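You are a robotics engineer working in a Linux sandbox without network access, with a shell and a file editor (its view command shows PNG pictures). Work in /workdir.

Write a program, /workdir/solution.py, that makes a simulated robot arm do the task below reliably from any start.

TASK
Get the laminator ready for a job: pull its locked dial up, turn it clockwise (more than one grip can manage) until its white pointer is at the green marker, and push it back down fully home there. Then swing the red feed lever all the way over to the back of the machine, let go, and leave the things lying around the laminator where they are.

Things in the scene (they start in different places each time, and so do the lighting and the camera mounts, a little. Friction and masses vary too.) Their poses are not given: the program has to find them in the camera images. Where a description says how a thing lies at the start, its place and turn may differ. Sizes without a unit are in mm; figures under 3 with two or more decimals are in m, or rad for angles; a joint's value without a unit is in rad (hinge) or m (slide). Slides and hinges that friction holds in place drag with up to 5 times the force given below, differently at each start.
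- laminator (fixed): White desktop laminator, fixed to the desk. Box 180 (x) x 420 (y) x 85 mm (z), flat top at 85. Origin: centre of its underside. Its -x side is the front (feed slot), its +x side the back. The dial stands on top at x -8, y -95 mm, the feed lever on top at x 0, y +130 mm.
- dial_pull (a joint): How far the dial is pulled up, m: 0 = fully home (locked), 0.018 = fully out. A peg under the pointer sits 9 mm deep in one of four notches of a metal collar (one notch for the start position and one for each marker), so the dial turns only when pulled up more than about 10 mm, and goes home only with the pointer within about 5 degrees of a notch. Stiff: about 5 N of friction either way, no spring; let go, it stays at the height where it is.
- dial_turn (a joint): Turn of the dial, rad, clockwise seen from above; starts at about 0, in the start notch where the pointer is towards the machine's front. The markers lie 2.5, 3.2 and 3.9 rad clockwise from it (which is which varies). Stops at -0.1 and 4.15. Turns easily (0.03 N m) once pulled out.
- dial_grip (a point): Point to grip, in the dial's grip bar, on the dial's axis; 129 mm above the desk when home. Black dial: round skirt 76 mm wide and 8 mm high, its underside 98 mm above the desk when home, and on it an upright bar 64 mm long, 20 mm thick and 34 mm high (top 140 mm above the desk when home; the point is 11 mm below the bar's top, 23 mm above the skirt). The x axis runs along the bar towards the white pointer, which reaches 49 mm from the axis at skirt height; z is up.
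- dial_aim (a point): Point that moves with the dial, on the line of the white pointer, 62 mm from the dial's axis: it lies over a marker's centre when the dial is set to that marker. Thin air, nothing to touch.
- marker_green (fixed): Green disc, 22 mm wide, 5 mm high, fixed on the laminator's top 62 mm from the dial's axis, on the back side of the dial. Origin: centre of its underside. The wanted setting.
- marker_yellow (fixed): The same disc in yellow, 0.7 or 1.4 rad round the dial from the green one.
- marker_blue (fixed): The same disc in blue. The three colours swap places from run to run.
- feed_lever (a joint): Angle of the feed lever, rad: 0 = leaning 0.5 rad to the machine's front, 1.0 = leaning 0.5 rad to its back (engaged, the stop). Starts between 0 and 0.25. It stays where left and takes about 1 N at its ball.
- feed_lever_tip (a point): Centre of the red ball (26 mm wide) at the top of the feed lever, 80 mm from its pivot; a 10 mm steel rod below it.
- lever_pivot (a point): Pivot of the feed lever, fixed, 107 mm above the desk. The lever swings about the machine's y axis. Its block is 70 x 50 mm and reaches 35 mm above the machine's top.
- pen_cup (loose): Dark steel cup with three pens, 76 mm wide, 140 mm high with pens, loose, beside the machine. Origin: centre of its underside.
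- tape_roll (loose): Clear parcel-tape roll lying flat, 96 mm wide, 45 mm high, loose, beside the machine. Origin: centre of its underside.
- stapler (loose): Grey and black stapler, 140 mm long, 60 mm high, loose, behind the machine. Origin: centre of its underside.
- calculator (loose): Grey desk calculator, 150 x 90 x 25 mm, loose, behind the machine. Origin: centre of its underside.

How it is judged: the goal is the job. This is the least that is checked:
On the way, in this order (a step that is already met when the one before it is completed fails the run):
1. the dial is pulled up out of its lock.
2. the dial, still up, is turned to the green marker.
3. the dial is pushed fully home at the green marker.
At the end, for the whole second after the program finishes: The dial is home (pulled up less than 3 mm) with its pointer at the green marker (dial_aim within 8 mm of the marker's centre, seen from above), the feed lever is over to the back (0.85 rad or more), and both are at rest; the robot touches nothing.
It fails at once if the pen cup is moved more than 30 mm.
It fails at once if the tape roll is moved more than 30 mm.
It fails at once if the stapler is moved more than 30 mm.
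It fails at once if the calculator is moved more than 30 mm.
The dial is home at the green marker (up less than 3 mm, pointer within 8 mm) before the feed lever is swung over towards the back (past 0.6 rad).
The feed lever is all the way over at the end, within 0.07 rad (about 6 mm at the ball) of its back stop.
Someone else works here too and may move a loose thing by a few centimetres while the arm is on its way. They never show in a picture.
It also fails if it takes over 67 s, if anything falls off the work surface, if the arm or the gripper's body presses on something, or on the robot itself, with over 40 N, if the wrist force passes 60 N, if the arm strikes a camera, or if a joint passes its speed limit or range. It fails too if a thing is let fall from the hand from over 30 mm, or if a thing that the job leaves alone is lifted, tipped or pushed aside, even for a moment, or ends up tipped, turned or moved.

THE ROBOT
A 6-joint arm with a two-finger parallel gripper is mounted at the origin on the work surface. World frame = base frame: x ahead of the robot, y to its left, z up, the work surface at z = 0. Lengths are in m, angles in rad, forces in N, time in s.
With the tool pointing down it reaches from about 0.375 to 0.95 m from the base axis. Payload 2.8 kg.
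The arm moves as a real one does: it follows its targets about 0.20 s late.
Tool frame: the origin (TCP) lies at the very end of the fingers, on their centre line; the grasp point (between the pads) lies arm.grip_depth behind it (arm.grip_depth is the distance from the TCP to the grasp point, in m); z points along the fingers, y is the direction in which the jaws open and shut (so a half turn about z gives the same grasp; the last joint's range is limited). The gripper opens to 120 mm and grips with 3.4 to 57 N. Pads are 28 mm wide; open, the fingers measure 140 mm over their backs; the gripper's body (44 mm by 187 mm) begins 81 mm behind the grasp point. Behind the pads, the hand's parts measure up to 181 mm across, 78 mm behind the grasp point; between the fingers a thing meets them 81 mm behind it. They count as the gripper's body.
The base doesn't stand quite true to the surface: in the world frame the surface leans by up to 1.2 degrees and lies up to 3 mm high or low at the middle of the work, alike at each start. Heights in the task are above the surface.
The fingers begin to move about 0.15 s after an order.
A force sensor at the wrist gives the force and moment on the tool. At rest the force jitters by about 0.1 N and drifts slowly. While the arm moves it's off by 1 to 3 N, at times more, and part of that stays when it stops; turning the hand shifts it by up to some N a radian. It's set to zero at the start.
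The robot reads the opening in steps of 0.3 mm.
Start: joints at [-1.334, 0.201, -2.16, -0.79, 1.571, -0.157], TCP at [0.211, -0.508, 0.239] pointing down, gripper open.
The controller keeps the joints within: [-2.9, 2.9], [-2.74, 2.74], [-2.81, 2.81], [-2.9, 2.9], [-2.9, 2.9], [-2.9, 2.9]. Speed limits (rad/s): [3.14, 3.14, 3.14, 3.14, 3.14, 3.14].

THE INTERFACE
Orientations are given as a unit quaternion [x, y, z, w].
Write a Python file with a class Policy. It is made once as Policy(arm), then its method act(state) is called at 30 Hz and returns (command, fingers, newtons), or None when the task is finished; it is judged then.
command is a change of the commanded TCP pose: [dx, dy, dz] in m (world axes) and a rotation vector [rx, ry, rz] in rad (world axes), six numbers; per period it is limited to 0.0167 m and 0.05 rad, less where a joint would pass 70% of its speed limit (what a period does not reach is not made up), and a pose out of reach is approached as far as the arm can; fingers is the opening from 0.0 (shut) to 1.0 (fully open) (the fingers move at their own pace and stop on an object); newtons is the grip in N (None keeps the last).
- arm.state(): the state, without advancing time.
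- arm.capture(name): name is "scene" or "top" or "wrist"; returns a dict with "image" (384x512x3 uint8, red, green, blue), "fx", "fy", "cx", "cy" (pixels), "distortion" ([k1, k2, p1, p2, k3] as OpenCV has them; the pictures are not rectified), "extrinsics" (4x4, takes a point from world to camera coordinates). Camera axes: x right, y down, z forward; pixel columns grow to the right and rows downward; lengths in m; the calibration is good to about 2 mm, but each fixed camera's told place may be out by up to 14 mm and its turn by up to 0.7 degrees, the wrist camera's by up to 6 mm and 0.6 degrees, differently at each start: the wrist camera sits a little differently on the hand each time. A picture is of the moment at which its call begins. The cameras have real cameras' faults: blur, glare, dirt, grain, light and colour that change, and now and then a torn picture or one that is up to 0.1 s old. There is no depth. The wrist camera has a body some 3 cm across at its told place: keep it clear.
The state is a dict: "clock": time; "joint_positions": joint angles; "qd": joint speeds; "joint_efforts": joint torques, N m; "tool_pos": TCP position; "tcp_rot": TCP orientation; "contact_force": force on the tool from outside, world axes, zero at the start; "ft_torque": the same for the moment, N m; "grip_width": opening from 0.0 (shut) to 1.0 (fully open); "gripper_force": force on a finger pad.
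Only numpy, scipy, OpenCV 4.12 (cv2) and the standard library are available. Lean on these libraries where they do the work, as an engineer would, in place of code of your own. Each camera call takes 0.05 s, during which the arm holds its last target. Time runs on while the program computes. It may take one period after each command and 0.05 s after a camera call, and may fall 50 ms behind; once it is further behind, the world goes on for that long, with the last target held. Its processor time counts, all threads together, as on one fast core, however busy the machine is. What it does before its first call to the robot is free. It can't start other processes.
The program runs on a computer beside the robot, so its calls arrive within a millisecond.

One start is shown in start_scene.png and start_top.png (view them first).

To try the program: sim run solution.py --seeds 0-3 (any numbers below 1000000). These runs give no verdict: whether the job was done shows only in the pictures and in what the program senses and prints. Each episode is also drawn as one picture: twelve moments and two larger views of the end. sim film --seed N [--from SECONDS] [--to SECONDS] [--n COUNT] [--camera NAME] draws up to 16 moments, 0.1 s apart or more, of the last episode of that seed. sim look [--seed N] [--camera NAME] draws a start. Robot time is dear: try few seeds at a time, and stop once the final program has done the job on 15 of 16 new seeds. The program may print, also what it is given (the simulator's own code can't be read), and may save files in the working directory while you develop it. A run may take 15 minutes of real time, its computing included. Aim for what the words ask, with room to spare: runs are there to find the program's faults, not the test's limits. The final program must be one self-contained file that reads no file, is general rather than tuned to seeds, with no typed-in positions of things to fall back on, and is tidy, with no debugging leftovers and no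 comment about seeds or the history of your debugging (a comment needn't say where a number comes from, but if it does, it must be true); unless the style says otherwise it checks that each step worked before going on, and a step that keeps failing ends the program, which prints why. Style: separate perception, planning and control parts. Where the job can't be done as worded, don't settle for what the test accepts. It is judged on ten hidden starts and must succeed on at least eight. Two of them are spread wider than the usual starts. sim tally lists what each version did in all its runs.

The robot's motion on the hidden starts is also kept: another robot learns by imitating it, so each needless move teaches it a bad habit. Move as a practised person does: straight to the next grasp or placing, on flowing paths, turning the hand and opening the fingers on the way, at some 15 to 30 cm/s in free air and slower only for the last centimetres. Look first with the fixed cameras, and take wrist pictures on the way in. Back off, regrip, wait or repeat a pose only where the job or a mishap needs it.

View /workdir/start_scene.png

View /workdir/start_top.png

```bash
cd /workdir; ls -la; sim --help; sim run --help; sim look --help; sim film --help; nproc; python3 -c "import cv2,scipy,numpy;print(cv2.__version__,scipy.__version__,numpy.__version__)"
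```

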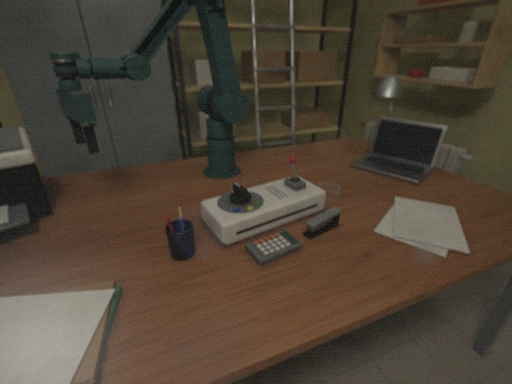

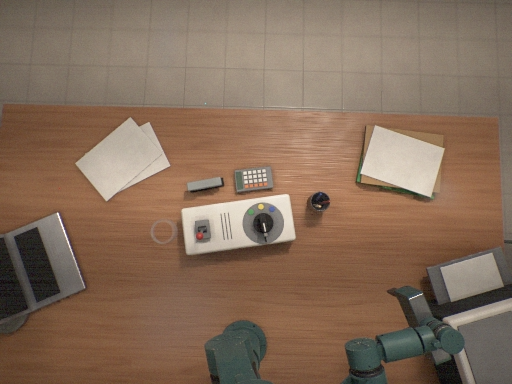

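```text
total 600
drwxr-xr-x  3 agent agent   4096 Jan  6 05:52 .
drwxr-xr-x 23 root  root    4096 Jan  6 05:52 ..
drwxr-xr-x  2 agent agent   4096 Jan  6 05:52 pics
-rw-r--r--  1 agent agent 305673 Jan  1  1970 start_scene.png
-rw-r--r--  1 agent agent 293276 Jan  1  1970 start_top.png
usage: sim [-h] {run,look,film,tally} ...

positional arguments:
  {run,look,film,tally}

options:
  -h, --help            show this help message and exit
usage: sim run [-h] [--seeds SEEDS] [--film] program

positional arguments:
  program

options:
  -h, --help     show this help message and exit
  --seeds SEEDS
  --film
usage: sim look [-h] [--seed SEED] [--camera CAMERA]

options:
  -h, --help       show this help message and exit
  --seed SEED
  --camera CAMERA
usage: sim film [-h] [--seed SEED] [--from START] [--to STOP] [--n N]
                [--camera CAMERA]

options:
  -h, --help       show this help message and exit
  --seed SEED
  --from START
  --to STOP
  --n N
  --camera CAMERA
4
4.12.0 1.16.1 2.3.5
```

```bash
cd /workdir; mkdir -p dev; cat > dev/probe.py <<'E'
import numpy as np, cv2, pickle, os, time
class Policy:
    def __init__(s, arm):
        s.arm=arm
    def act(s, st):
        np.set_printoptions(precision=4,suppress=True)
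        d={n:s.arm.capture(n) for n in ("top","scene","wrist")}
        d['top2']=s.arm.capture('top'); d['state']=st
        k=len([f for f in os.listdir('/workdir/dev') if f.startswith('p0_')])
        pickle.dump(d,open(f'/workdir/dev/p0_{k}.pkl','wb'))
        if k==0:
            print(st, s.arm.grip_depth, [a for a in dir(s.arm) if a[0]!='_'])
        for n in ("top","scene","wrist"):
            c=d[n]; print(n,{a:b for a,b in c.items() if a not in('image','extrinsics')}); print(np.linalg.inv(c['extrinsics']))
        return None
E
sim run dev/probe.py --seeds 0-1; ls pics dev; sim tally
```

```text
seed 0: ran (1.5 s)
  peaks (forces smoothed over 0.04 s; joint_speed as a share of its limit): {'wrist_N': 1.13, 'joint_speed': 0.01}
  printed:
    {'clock': 0.0, 'joint_positions': array([-1.3344,  0.2058, -2.1671, -0.7855,  1.5709, -0.1574]), 'qd': array([-0.0009,  0.0138, -0.0221,  0.0156, -0.0014,  0.0002]), 'joint_efforts': array([  0.0159, -23.344 ,  15.0141,  -3.797 ,  -0.0052,   0.0033]), 'tool_pos': array([ 0.2099, -0.503 ,  0.2318]), 'tcp_rot': array([ 0.8317, -0.5551, -0.0061, -0.0057]), 'contact_force': array([0., 0., 0.]), 'ft_torque': array([-0.0001, -0.0012,  0.0007]), 'gripper_force': 0.0, 'grip_width': 1.0005163224516989} 0.0115 ['PlanningError', 'capture', 'grip_depth', 'state']
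    top {'fx': 314.25600000000003, 'fy': 313.77600000000007, 'cx': 257.38800000000003, 'cy': 194.5, 'distortion': array([-0.0536,  0.0599,  0.0004,  0.0013, -0.0205])}
    [[-0.0131 -0.9959  0.09    0.4673]
     [-0.9999  0.0121 -0.0113 -0.0211]
     [ 0.0102 -0.0901 -0.9959  1.264 ]
     [ 0.      0.      0.      1.    ]]
    scene {'fx': 278.496, 'fy': 278.496, 'cx': 262.58799999999997, 'cy': 192.428, 'distortion': array([0., 0., 0., 0., 0.])}
    [[ 0.3839  0.4552 -0.8034  1.2505]
     [ 0.9234 -0.1873  0.3351 -0.3119]
     [ 0.0021 -0.8705 -0.4922  0.5547]
     [ 0.      0.      0.      1.    ]]
    wrist {'fx': 315.0, 'fy': 314.56, 'cx': 258.204, 'cy': 193.02, 'distortion': array([-0.0551,  0.0614, -0.0003,  0.0012, -0.0211])}
    [[-0.9229 -0.373  -0.0957  0.2511]
     [-0.3851  0.8924  0.2351 -0.561 ]
     [-0.0023  0.2539 -0.9672  0.3941]
     [ 0.      0.      0.      1.    ]]
seed 1: ran (1.5 s)
  peaks (forces smoothed over 0.04 s; joint_speed as a share of its limit): {'wrist_N': 1.13, 'joint_speed': 0.01}
  printed:
    top {'fx': 314.25600000000003, 'fy': 313.77600000000007, 'cx': 257.38800000000003, 'cy': 194.5, 'distortion': array([-0.0536,  0.0599,  0.0004,  0.0013, -0.0205])}
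    [[-0.0198 -0.9948  0.1004  0.4398]
     [-0.9998  0.0196 -0.0028 -0.0074]
     [ 0.0008 -0.1004 -0.9949  1.2784]
     [ 0.      0.      0.      1.    ]]
    scene {'fx': 278.496, 'fy': 278.496, 'cx': 262.58799999999997, 'cy': 192.428, 'distortion': array([0., 0., 0., 0., 0.])}
    [[ 0.4101  0.4228 -0.8081  1.257 ]
     [ 0.912  -0.1836  0.3668 -0.3314]
     [ 0.0068 -0.8874 -0.4609  0.5089]
     [ 0.      0.      0.      1.    ]]
    wrist {'fx': 315.0, 'fy': 314.56, 'cx': 258.204, 'cy': 193.02, 'distortion': array([-0.0551,  0.0614, -0.0003,  0.0012, -0.0211])}
    [[-0.9229 -0.373  -0.0957  0.2512]
     [-0.3851  0.8924  0.2351 -0.561 ]
     [-0.0023  0.2539 -0.9672  0.3941]
     [ 0.      0.      0.      1.    ]]
2 run
dev:
p0_0.pkl
p0_1.pkl
probe.py

pics:
version 1, dev/probe.py: 2 runs, on seeds 0-1; peak wrist force 1 N, highest fall 0 mm, largest shift of a thing to be left alone 0 mm
The program as it stands hasn't run.
```

```bash
cd /workdir; for s in 2 3 4 5 6 7; do sim look --seed $s --camera top; done; ls -la pics; cat > dev/v.py <<'E'
import pickle,cv2,numpy as np
from scipy.spatial.transform import Rotation as R
np.set_printoptions(precision=4,suppress=True)
rows=[]
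for k in (0,1):
    d=pickle.load(open(f'dev/p0_{k}.pkl','rb'))
    st=d['state'];T=np.eye(4);T[:3,:3]=R.from_quat(st['tcp_rot']).as_matrix();T[:3,3]=st['tool_pos']
    print(T);print(np.linalg.inv(T)@np.linalg.inv(d['wrist']['extrinsics']))
    rows.append(np.hstack([d[n]['image'] for n in('top','scene','wrist')]))
cv2.imwrite('dev/a.png',np.vstack(rows)[...,::-1])
E
python3 dev/v.py
```

View /workdir/dev/a.png

```text
picture: /workdir/pics/look_1.png
picture: /workdir/pics/look_2.png
picture: /workdir/pics/look_3.png
picture: /workdir/pics/look_4.png
picture: /workdir/pics/look_5.png
picture: /workdir/pics/look_6.png
total 1584
drwxr-xr-x 2 agent agent   4096 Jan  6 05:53 .
drwxr-xr-x 4 agent agent   4096 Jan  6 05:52 ..
-rw-r--r-- 1 agent agent 336895 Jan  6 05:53 look_1.png
-rw-r--r-- 1 agent agent 249498 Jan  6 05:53 look_2.png
-rw-r--r-- 1 agent agent 221465 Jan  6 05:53 look_3.png
-rw-r--r-- 1 agent agent 212412 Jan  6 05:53 look_4.png
-rw-r--r-- 1 agent agent 362313 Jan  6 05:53 look_5.png
-rw-r--r-- 1 agent agent 217326 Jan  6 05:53 look_6.png
[[ 0.3837 -0.9235 -0.0038  0.2099]
 [-0.9233 -0.3837  0.0162 -0.503 ]
 [-0.0164 -0.0027 -0.9999  0.2318]
 [ 0.      0.      0.      1.    ]]
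[[ 0.0015 -0.9713 -0.238   0.0667]
 [ 1.      0.0014  0.0008 -0.0163]
 [-0.0004 -0.238   0.9713 -0.1634]
 [ 0.      0.      0.      1.    ]]
[[ 0.3837 -0.9235 -0.0038  0.2099]
 [-0.9233 -0.3837  0.0162 -0.503 ]
 [-0.0164 -0.0027 -0.9999  0.2317]
 [ 0.      0.      0.      1.    ]]
[[ 0.0015 -0.9713 -0.238   0.0667]
 [ 1.      0.0014  0.0008 -0.0163]
 [-0.0004 -0.238   0.9713 -0.1634]
 [ 0.      0.      0.      1.    ]]
```

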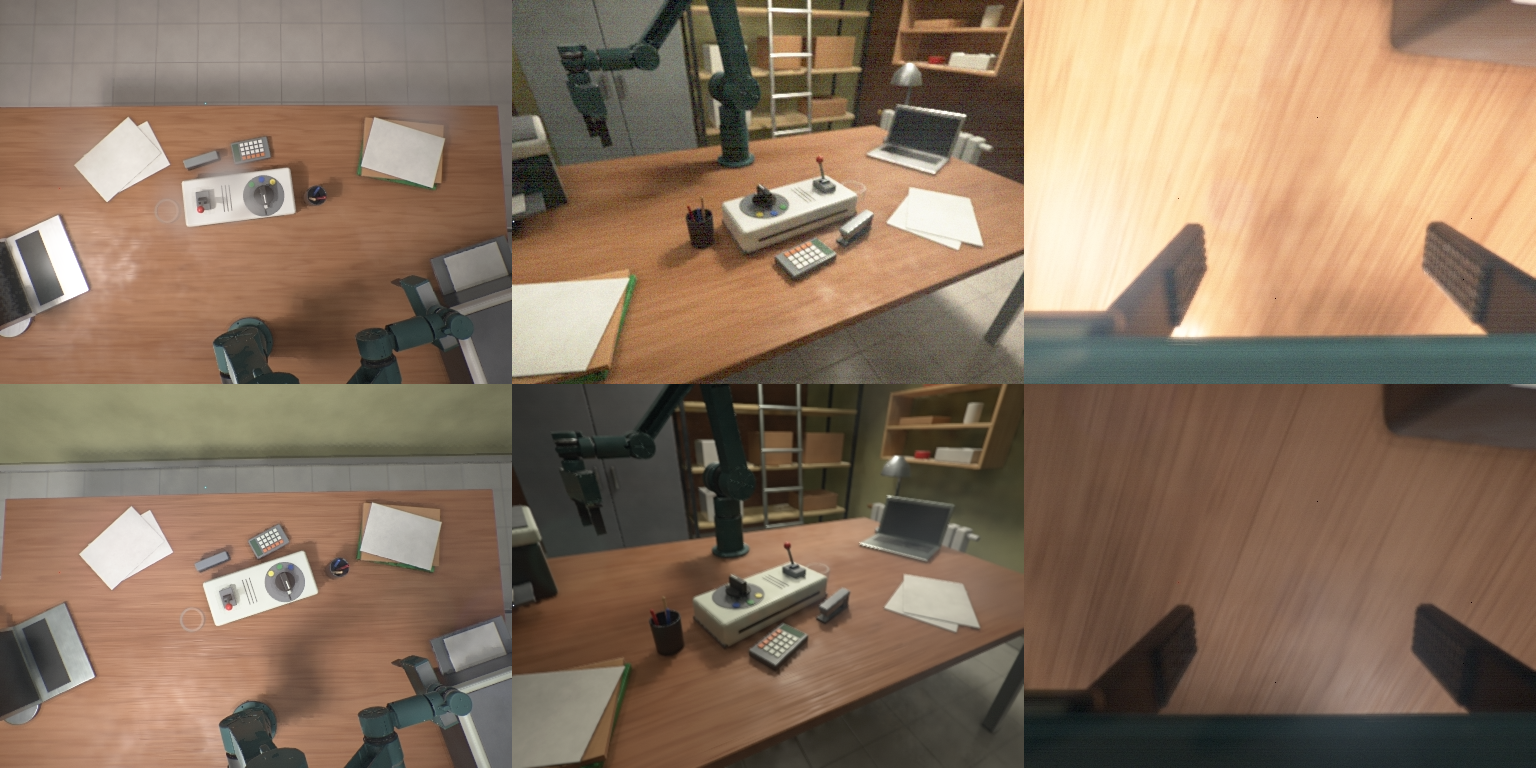

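```bash
cd /workdir; cat > dev/v2.py <<'E'
import cv2,numpy as np
ims=[cv2.imread(f'pics/look_{i}.png') for i in range(1,7)]
print(ims[0].shape)
c=[cv2.resize(i[110:280,140:370],None,fx=2.6,fy=2.6,interpolation=cv2.INTER_CUBIC) for i in ims]
cv2.imwrite('dev/a.png',np.vstack([np.hstack(c[:3]),np.hstack(c[3:])]))
E
python3 dev/v2.py
```

View /workdir/dev/a.png

```text
(384, 512, 3)
```

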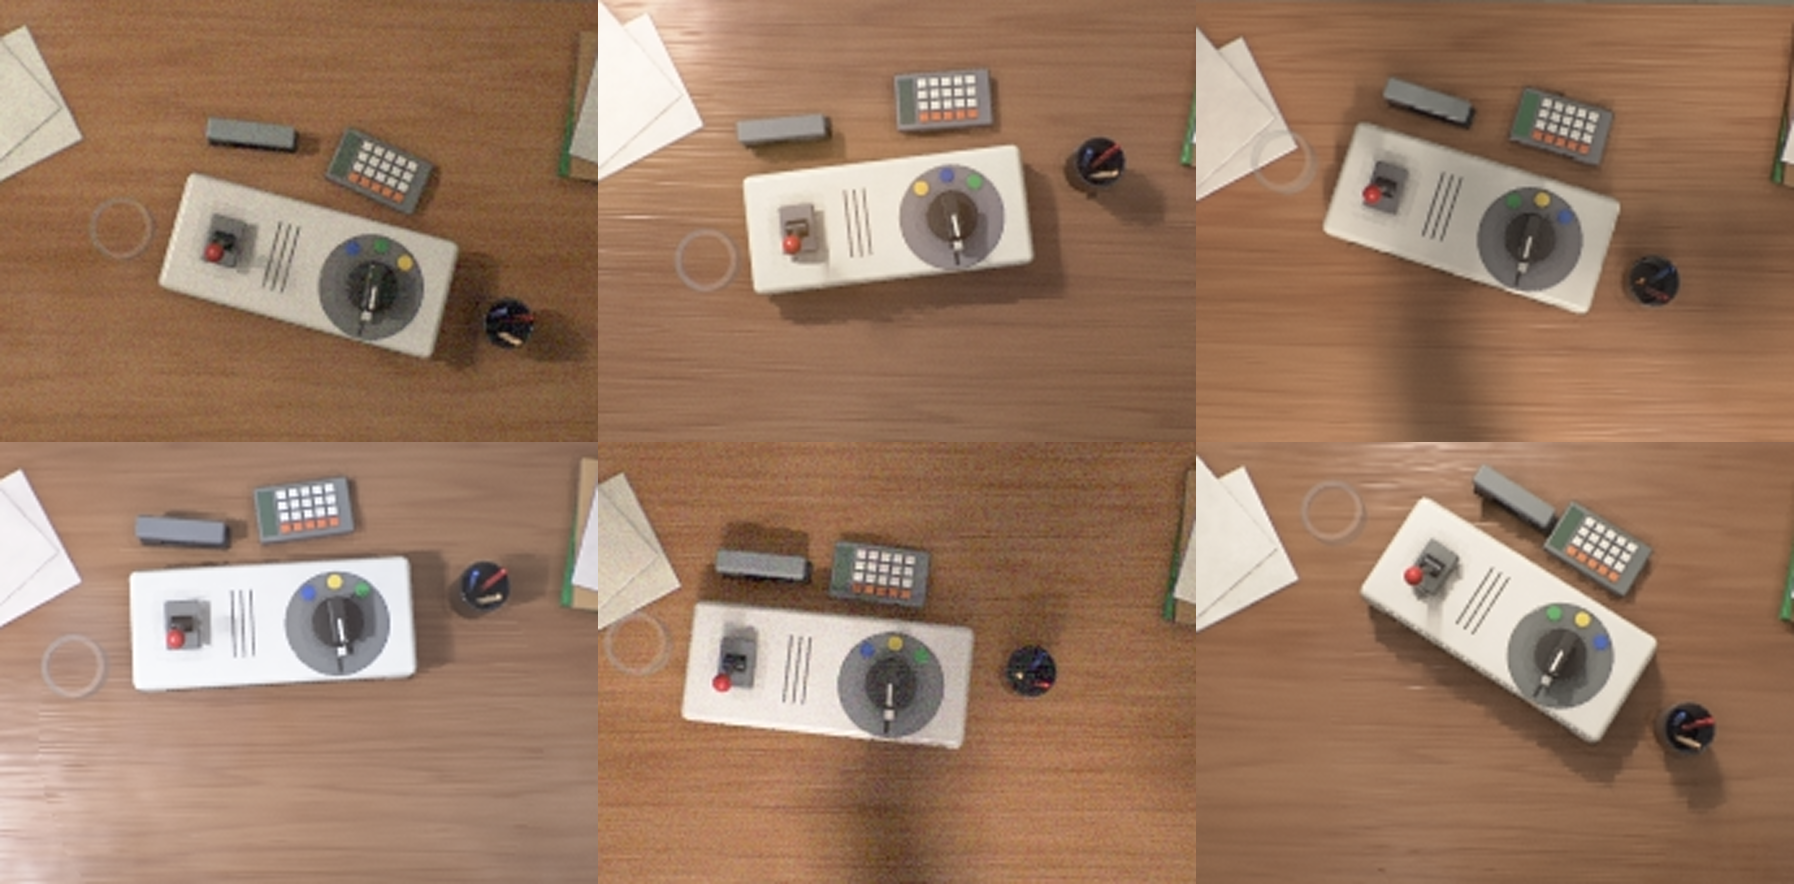

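```bash
cd /workdir; cat > dev/coarse.py <<'E'
import numpy as np, cv2
TOP_Z=0.085
DIAL_XY=np.array([-0.008,-0.095]); LEVER_XY=np.array([0,0.130])
def project(shot,pts):
    E=shot['extrinsics'];K=np.array([[shot['fx'],0,shot['cx']],[0,shot['fy'],shot['cy']],[0,0,1]])
    c=pts@E[:3,:3].T+E[:3,3]
    x,y=c[...,0]/c[...,2],c[...,1]/c[...,2]
    k1,k2,p1,p2,k3=shot['distortion'];r=x*x+y*y;g=1+r*(k1+r*(k2+r*k3))
    return np.stack([shot['fx']*(x*g+2*p1*x*y+p2*(r+2*x*x))+shot['cx'],shot['fy']*(y*g+p1*(r+2*y*y)+2*p2*x*y)+shot['cy']],-1)
CELL=0.006
def template(yaw,n=42):
    g=np.arange(-n,n+1)*CELL
    X,Y=np.meshgrid(g,g,indexing='ij');c,s=np.cos(yaw),np.sin(yaw)
    x,y=c*X+s*Y,-s*X+c*Y
    body=(abs(x)<.09)&(abs(y)<.21); area=(abs(x)<.115)&(abs(y)<.235)
    t=np.where(body,1.,.3); r=np.hypot(x-DIAL_XY[0],y-DIAL_XY[1])
    t[r<.076]=.45;t[r<.038]=.15;t[(abs(x)<.035)&(abs(y-.13)<.025)]=.4
    t=(t-t[area].mean())*area
    return (t/np.linalg.norm(t)).astype(np.float32)
YAWS=np.radians(np.arange(-180,180,5)); T=[template(y) for y in YAWS]
def find(shot):
    gx=np.arange(0.05,1.1,CELL);gy=np.arange(-.65,.65,CELL)
    X,Y=np.meshgrid(gx,gy,indexing='ij')
    uv=project(shot,np.stack([X,Y,np.full_like(X,TOP_Z)],-1)).astype(np.float32)
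    m=cv2.remap(cv2.GaussianBlur(shot['image'].min(2),(0,0),.8).astype(np.float32),uv,None,cv2.INTER_LINEAR,borderMode=cv2.BORDER_REPLICATE)
    res=[]
    for y,t in zip(YAWS,T):
        r=cv2.matchTemplate(m,t,cv2.TM_CCORR);_,v,_,l=cv2.minMaxLoc(r);res.append((v,gx[l[1]+42],gy[l[0]+42],y))
    res.sort(reverse=True)
    return res
if __name__=='__main__':
    import pickle,time
    d=pickle.load(open('dev/p0_0.pkl','rb'))['top']
    for f in [None]+[f'pics/look_{i}.png' for i in range(1,7)]+['start_top.png']:
        if f:d['image']=cv2.imread(f)[...,::-1].copy()
        t=time.process_time();r=find(d);print(np.round(r[0],3),np.round([q for q in r if abs(q[3]-r[0][3])>.6][0],3),time.process_time()-t)
E
python3 dev/coarse.py
python3 - <<'E'
src=open('/workdir/dev/coarse.py').read().split("if __name__")[0]
src+='''
import pickle,os
from scipy.spatial.transform import Rotation as R
class Policy:
    def __init__(s,arm):
        s.arm=arm;s.g=s.run();s.log=[];s.shots=[];s.f=1.0
    def act(s,st):
        s.st=st
        c=next(s.g,None)
        if c is None:
            k=len([f for f in os.listdir('/workdir/dev') if f.startswith('p1_')])
            pickle.dump((s.log,s.shots,s.est),open(f'/workdir/dev/p1_{k}.pkl','wb'))
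        else: s.log.append((st,s.p.copy(),s.r.as_quat(),s.f))
        return c
    def snap(s,n):
        st=s.arm.state();c=s.arm.capture(n);c['state']=st;c['name']=n;s.shots.append(c);return c
    def move(s,p,yaw,T,every=0):
        p0,r0=s.p.copy(),s.r;r1=R.from_euler('z',yaw)*R.from_euler('x',np.pi);dv=(r1*r0.inv()).as_rotvec();n=int(T*30)
        for i in range(1,n+1):
            u=i/n;u=u**3*(10-15*u+6*u*u);q=p0+(p-p0)*u;r=R.from_rotvec(dv*u)*r0
            c=np.r_[q-s.p,(r*s.r.inv()).as_rotvec()];s.p,s.r=q,r
            if every and i%every==0:s.snap('wrist')
            yield c,s.f,20
    def hold(s,T):
        for i in range(int(T*30)):yield np.zeros(6),s.f,20
    def run(s):
        s.p=np.array(s.st['tool_pos']);s.r=R.from_quat(s.st['tcp_rot'])
        _,x,y,a=s.est=find(s.snap('top'))[0];s.snap('scene');s.snap('wrist');print(s.est)
        M=R.from_euler('z',a)
        d=np.array([x,y,0])+M.apply([*DIAL_XY,0]);l=np.array([x,y,0])+M.apply([-.03,.13,0])
        yield from s.move(d+[0,0,.25],a,3,10);yield from s.hold(1);s.snap('wrist')
        s.f=.6
        yield from s.move(d+[0,0,.165],a,1.2,8);yield from s.hold(.7);s.snap('wrist')
        yield from s.move(d+[0,0,.26],a-1.5,2);yield from s.hold(.7);s.snap('wrist')
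        yield from s.move(l+[0,0,.26],a,2,15);yield from s.hold(.7);s.snap('wrist')
        s.f=0.2;yield from s.hold(1);s.snap('wrist')
'''
open('/workdir/dev/probe1.py','w').write(src)
E
```

```text
[2.370719e+03 5.660000e-01 4.000000e-02 8.700000e-02] [ 1.559969e+03  6.800000e-01  3.820000e-01 -8.730000e-01] 0.049497141999999994
[ 2.274492e+03  5.120000e-01 -3.800000e-02 -2.620000e-01] [ 1.374965e+03  6.800000e-01  3.880000e-01 -1.134000e+00] 0.044495679000000066
[ 2.786487e+03  5.780000e-01 -8.000000e-03  8.700000e-02] [ 1.706988e+03  5.780000e-01 -8.000000e-03 -3.054000e+00] 0.043867558999999945
[ 1.907072e+03  5.840000e-01  1.000000e-02 -3.490000e-01] [1.351761e+03 7.340000e-01 3.700000e-01 5.240000e-01] 0.04423509800000003
[3.011992e+03 6.320000e-01 1.600000e-02 0.000000e+00] [ 1.858418e+03  6.320000e-01  1.600000e-02 -3.142000e+00] 0.04466050799999999
[ 2.808828e+03  5.600000e-01  7.600000e-02 -8.700000e-02] [1.612886e+03 5.720000e-01 2.440000e-01 3.054000e+00] 0.04339682500000008
[ 2.950444e+03  6.440000e-01 -4.400000e-02 -6.110000e-01] [ 1.706772e+03  6.440000e-01 -4.400000e-02  2.531000e+00] 0.044220838999999956
[2.539797e+03 4.640000e-01 4.000000e-02 8.700000e-02] [ 1.528144e+03  4.400000e-01  2.080000e-01 -2.967000e+00] 0.044631694
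```

```bash
cd /workdir; sim run dev/probe1.py --seeds 2-3; cat > dev/v3.py <<'E'
import pickle,cv2,numpy as np,sys
from scipy.spatial.transform import Rotation as R
np.set_printoptions(precision=4,suppress=True,linewidth=200)
log,shots,est=pickle.load(open(f'dev/p1_{sys.argv[1]}.pkl','rb'))
for st,p,q,f in log[::8]:
    print('%.2f'%st['clock'],p,(st['tool_pos']-p)*1000,(R.from_quat(st['tcp_rot'])*R.from_quat(q).inv()).as_rotvec(),st['contact_force'].round(1),st['ft_torque'].round(2),round(st['grip_width'],3),st['joint_positions'][[0,5]])
w=[s for s in shots if s['name']=='wrist']
print(len(w))
ims=[w[i]['image'] for i in (4,5,6,7,10,12,15,16,19,20,21,22)]
cv2.imwrite('dev/a.png',np.vstack([np.hstack(ims[i:i+4]) for i in (0,4,8)])[...,::-1])
E
python3 dev/v3.py 0
```

View /workdir/dev/a.png

```text
seed 2: ran (14.85 s)
  peaks (forces smoothed over 0.04 s; joint_speed as a share of its limit): {'wrist_N': 1.67, 'joint_speed': 0.44}
  printed:
    (2398.6787109375, np.float64(0.5119999999999999), np.float64(-0.03799999999999948), np.float64(-0.2617993877991494))
seed 3: ran (14.85 s)
  peaks (forces smoothed over 0.04 s; joint_speed as a share of its limit): {'wrist_N': 1.67, 'joint_speed': 0.44}
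  printed:
    (2851.384521484375, np.float64(0.5539999999999999), np.float64(0.010000000000000564), np.float64(0.17453292519943295))
seed 2 drawn, picture: /workdir/pics/film_4_2.png
seed 3 drawn, picture: /workdir/pics/film_4_3.png
2 run
0.00 [ 0.2099 -0.503   0.2317] [-0.0036 -0.0051 -0.0002] [ 0.  0. -0.] [0. 0. 0.] [-0.  0.  0.] 1.001 [-1.3344 -0.1574]
0.42 [ 0.2122 -0.4998  0.2319] [-2.1921 -3.6546  0.4069] [-0.0013 -0.0003 -0.0078] [ 0.3 -0.5  0.9] [-0.03 -0.01 -0.01] 1.001 [-1.3344 -0.1574]
0.73 [ 0.2233 -0.4843  0.2327] [ -8.9977 -18.6655   5.2758] [-0.013 -0.003 -0.034] [-0.  -1.4  1. ] [-0.07  0.    0.  ] 1.001 [-1.3264 -0.1609]
1.05 [ 0.2463 -0.4523  0.2342] [-16.9516 -30.1485   5.6204] [-0.0149 -0.0039 -0.0613] [-0.  -1.1  0.7] [-0.04  0.02 -0.  ] 1.001 [-1.2891 -0.1743]
1.37 [ 0.2805 -0.4048  0.2365] [-22.815  -38.4181   5.4119] [-0.0146 -0.0051 -0.0817] [-0.1 -0.5 -0.3] [-0.01  0.   -0.01] 1.001 [-1.2133 -0.194 ]
1.68 [ 0.3224 -0.3465  0.2394] [-25.5716 -43.0042   5.3326] [-0.0136 -0.0076 -0.0923] [ 0.4 -0.2 -0.1] [ 0.03 -0.02 -0.01] 1.001 [-1.0972 -0.2097]
1.95 [ 0.3671 -0.2842  0.2424] [-34.3691 -56.4124   5.3992] [-0.0142 -0.0113 -0.1234] [-1.2 -0.2  0.3] [-0.01  0.01 -0.01] 1.001 [-0.9801 -0.2132]
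2.27 [ 0.4091 -0.2259  0.2452] [-30.1806 -52.9212   7.0282] [-0.0169 -0.0184 -0.1086] [ 0.8 -0.7  0.3] [-0.03  0.03 -0.  ] 1.001 [-0.8196 -0.2098]
2.58 [ 0.4433 -0.1783  0.2475] [-25.5759 -39.0179   5.727 ] [-0.0118 -0.0182 -0.0818] [-0.3  0.2  0.2] [ 0.01  0.03 -0.  ] 1.001 [-0.6649 -0.1978]
2.90 [ 0.4663 -0.1464  0.2491] [-15.1482 -25.1257   8.3037] [-0.0115 -0.0234 -0.0479] [-0.6  0.8  0.4] [ 0.01  0.03 -0.01] 1.001 [-0.5439 -0.1887]
3.22 [ 0.4774 -0.1309  0.2498] [ -5.4338 -13.6373   6.725 ] [-0.0063 -0.0172 -0.0213] [ 0.3 -0.5  0.4] [ 0.03 -0.02  0.02] 1.001 [-0.4739 -0.1829]
3.48 [ 0.4797 -0.1277  0.25  ] [-0.6098 -7.2042  6.6286] [-0.0055 -0.016  -0.0062] [0.1 0.1 0.7] [0.01 0.01 0.  ] 1.001 [-0.4496 -0.1816]
3.80 [ 0.4797 -0.1277  0.25  ] [ 1.0583 -5.0437  6.7349] [-0.0066 -0.0153 -0.0004] [ 0.1 -0.   0.9] [-0.02  0.01 -0.01] 1.001 [-0.4434 -0.1813]
4.07 [ 0.4797 -0.1277  0.25  ] [ 1.1443 -4.9353  6.7555] [-0.0067 -0.0152 -0.0001] [ 0.2 -0.1  0.8] [-0.    0.03  0.01] 1.001 [-0.4431 -0.1812]
4.33 [ 0.4797 -0.1277  0.25  ] [ 1.1658 -4.9114  6.7581] [-0.0068 -0.0152 -0.    ] [ 0.2 -0.1  1. ] [-0.01  0.01 -0.01] 1.001 [-0.443  -0.1812]
4.60 [ 0.4797 -0.1277  0.25  ] [ 1.1708 -4.9046  6.779 ] [-0.0068 -0.0152  0.    ] [ 0.2 -0.   0.9] [-0.01  0.03 -0.01] 1.001 [-0.443  -0.1812]
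4.97 [ 0.4797 -0.1277  0.2412] [ 1.0102 -4.7929 13.8635] [-0.0053 -0.0121  0.0001] [-0.1 -0.1  0.8] [-0.    0.01  0.01] 0.704 [-0.4429 -0.1812]
5.28 [ 0.4797 -0.1277  0.2119] [ 2.1073 -5.3029 26.914 ] [-0.0069 -0.0155  0.0001] [0.1 0.2 0.7] [ 0.01  0.02 -0.01] 0.601 [-0.4429 -0.1812]
5.60 [ 0.4797 -0.1277  0.1795] [ 2.1172 -5.3194 26.8804] [-0.0067 -0.015   0.    ] [0.2 0.7 0.8] [-0.01 -0.01 -0.  ] 0.601 [-0.4429 -0.1812]
5.92 [ 0.4797 -0.1277  0.1654] [ 1.7614 -5.1813 14.0083] [-0.0062 -0.0139 -0.    ] [-0.2 -0.2  0.4] [ 0.01  0.01 -0.  ] 0.601 [-0.443  -0.1812]
6.18 [ 0.4797 -0.1277  0.165 ] [ 1.4668 -5.0533  7.6383] [-0.0069 -0.0153 -0.    ] [0.1 0.2 0.5] [-0.01  0.02 -0.01] 0.601 [-0.443  -0.1812]
6.45 [ 0.4797 -0.1277  0.165 ] [ 1.3633 -4.9823  7.0601] [-0.007  -0.0157  0.    ] [ 0.3 -0.1  0.7] [-0.    0.    0.01] 0.601 [-0.443  -0.1812]
6.72 [ 0.4797 -0.1277  0.165 ] [ 1.229  -4.9203  6.8452] [-0.0069 -0.0153  0.    ] [ 0.3 -0.   0.5] [-0.01  0.02 -0.  ] 0.601 [-0.443  -0.1812]
7.03 [ 0.4797 -0.1277  0.1668] [ 1.1929 -4.911   4.9641] [-0.007  -0.0151  0.0268] [0.1 0.  0.6] [-0.01  0.01 -0.01] 0.601 [-0.443  -0.1792]
7.30 [ 0.4797 -0.1277  0.1766] [ 0.0781 -4.6912 -4.5811] [-0.0072 -0.0113  0.1279] [ 0.2 -0.1  0.5] [0.01 0.03 0.01] 0.601 [-0.443  -0.1263]
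7.57 [ 0.4797 -0.1277  0.1952] [ -2.5624  -3.2222 -14.1421] [-0.007  -0.0042  0.2423] [0.3 0.1 0.8] [-0.01  0.   -0.01] 0.601 [-0.4412  0.0545]
7.83 [ 0.4797 -0.1277  0.2184] [ -2.2873  -3.3049 -18.1117] [-0.0101 -0.0001  0.3041] [-0.2 -1.6  0.3] [ 0.01  0.01 -0.02] 0.601 [-0.4388  0.3624]
8.10 [ 0.4797 -0.1277  0.2401] [ -2.037   -3.4017 -16.8864] [-0.012   0.0051  0.2841] [ 0.9 -0.7  1.9] [ 0.01  0.01 -0.01] 0.601 [-0.4365  0.7263]
8.37 [ 0.4797 -0.1277  0.2545] [ -1.8467  -3.4796 -10.9698] [-0.0124  0.0095  0.1913] [-0.2 -0.5  0.7] [ 0.   -0.02  0.01] 0.601 [-0.4352  1.0484]
8.63 [ 0.4797 -0.1277  0.2597] [-1.7932 -3.5069 -3.4556] [-0.0124  0.0119  0.0725] [ 0.3 -1.   0.4] [ 0.   -0.01 -0.01] 0.601 [-0.4348  1.2506]
8.90 [ 0.4797 -0.1277  0.26  ] [-0.6586 -4.038   2.6639] [-0.0134  0.0103  0.0081] [ 0.3 -0.5  0.6] [ 0.01 -0.02  0.02] 0.601 [-0.4347  1.319 ]
9.17 [ 0.4797 -0.1277  0.26  ] [ 0.7107 -4.6874  5.8606] [-0.0151  0.0068  0.0004] [-0.2 -1.   0.4] [ 0.   -0.    0.01] 0.601 [-0.4347  1.3267]
9.43 [ 0.4797 -0.1277  0.26  ] [ 1.0574 -4.8526  6.5633] [-0.0155  0.0059 -0.    ] [-0.1 -0.4  0.6] [ 0.   -0.02 -0.01] 0.601 [-0.4347  1.3271]
9.75 [ 0.4802 -0.1247  0.26  ] [ 0.6566 -7.835   6.7298] [-0.0157  0.0056 -0.0198] [-0.3 -0.8  0.8] [ 0.02 -0.01  0.  ] 0.601 [-0.4347  1.3271]
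10.02 [ 0.4835 -0.1046  0.26  ] [ -1.0744 -22.3121   7.4168] [-0.0166  0.0034 -0.1153] [-0.6 -0.5  1. ] [-0.01  0.02  0.  ] 0.601 [-0.4228  1.299 ]
10.33 [ 0.4904 -0.0632  0.26  ] [ -2.146  -39.8163   9.3647] [-0.018  -0.0023 -0.2272] [ 0.4 -1.4  0.6] [-0.05 -0.01  0.02] 0.601 [-0.3735  1.1819]
10.65 [ 0.4993 -0.0092  0.26  ] [ -3.7137 -40.7318   8.8804] [-0.0172 -0.0045 -0.2377] [ 1.2  0.4 -0.1] [ 0.04 -0.03  0.01] 0.601 [-0.2664  0.9362]
10.92 [0.508  0.0429 0.26  ] [ -8.3488 -47.5931   8.1658] [-0.0169 -0.0074 -0.2842] [-0.4 -0.3  1. ] [0.02 0.03 0.01] 0.601 [-0.1748  0.7239]
11.23 [0.514  0.0794 0.26  ] [ -5.0813 -28.7116   8.4121] [-0.0133 -0.0116 -0.159 ] [0.2 0.8 0.5] [0.1 0.  0. ] 0.601 [-0.0638  0.4643]
11.50 [0.5165 0.0942 0.26  ] [ -3.3572 -17.6398   8.3553] [-0.012  -0.0127 -0.0816] [-0.1  0.2  0.3] [0.03 0.01 0.02] 0.601 [-0.0131  0.3378]
11.82 [0.5167 0.0953 0.26  ] [ 0.0805 -6.1211  7.3263] [-0.0085 -0.0143 -0.0065] [ 0.3 -0.1  0.9] [0.02 0.03 0.02] 0.601 [0.0098 0.278 ]
12.08 [0.5167 0.0953 0.26  ] [ 0.902  -5.1946  6.7562] [-0.0074 -0.0146 -0.0006] [ 0.3 -0.1  0.7] [-0.01  0.02 -0.  ] 0.601 [0.011  0.2734]
12.35 [0.5167 0.0953 0.26  ] [ 1.1029 -4.995   6.7303] [-0.007  -0.0149 -0.0001] [ 0.5 -0.2  0.5] [-0.    0.01  0.01] 0.601 [0.0112 0.2731]
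12.67 [0.5167 0.0953 0.26  ] [ 1.1589 -4.9175  6.7533] [-0.0068 -0.0151 -0.    ] [ 0.1 -0.2  0.4] [-0.    0.01 -0.  ] 0.59 [0.0113 0.2731]
12.93 [0.5167 0.0953 0.26  ] [ 1.1651 -4.9093  6.7542] [-0.0068 -0.0151  0.    ] [ 0.1 -0.3  0.5] [-0.01  0.03  0.02] 0.209 [0.0113 0.2731]
13.20 [0.5167 0.0953 0.26  ] [ 1.1672 -4.8995  6.7578] [-0.0068 -0.0151  0.    ] [ 0.2 -0.   0.5] [-0.01  0.02  0.  ] 0.201 [0.0113 0.2731]
13.47 [0.5167 0.0953 0.26  ] [ 1.1718 -4.8961  6.7552] [-0.0068 -0.0152  0.    ] [ 0.1 -0.1  0.5] [-0.01  0.01  0.01] 0.201 [0.0114 0.2731]
23
```

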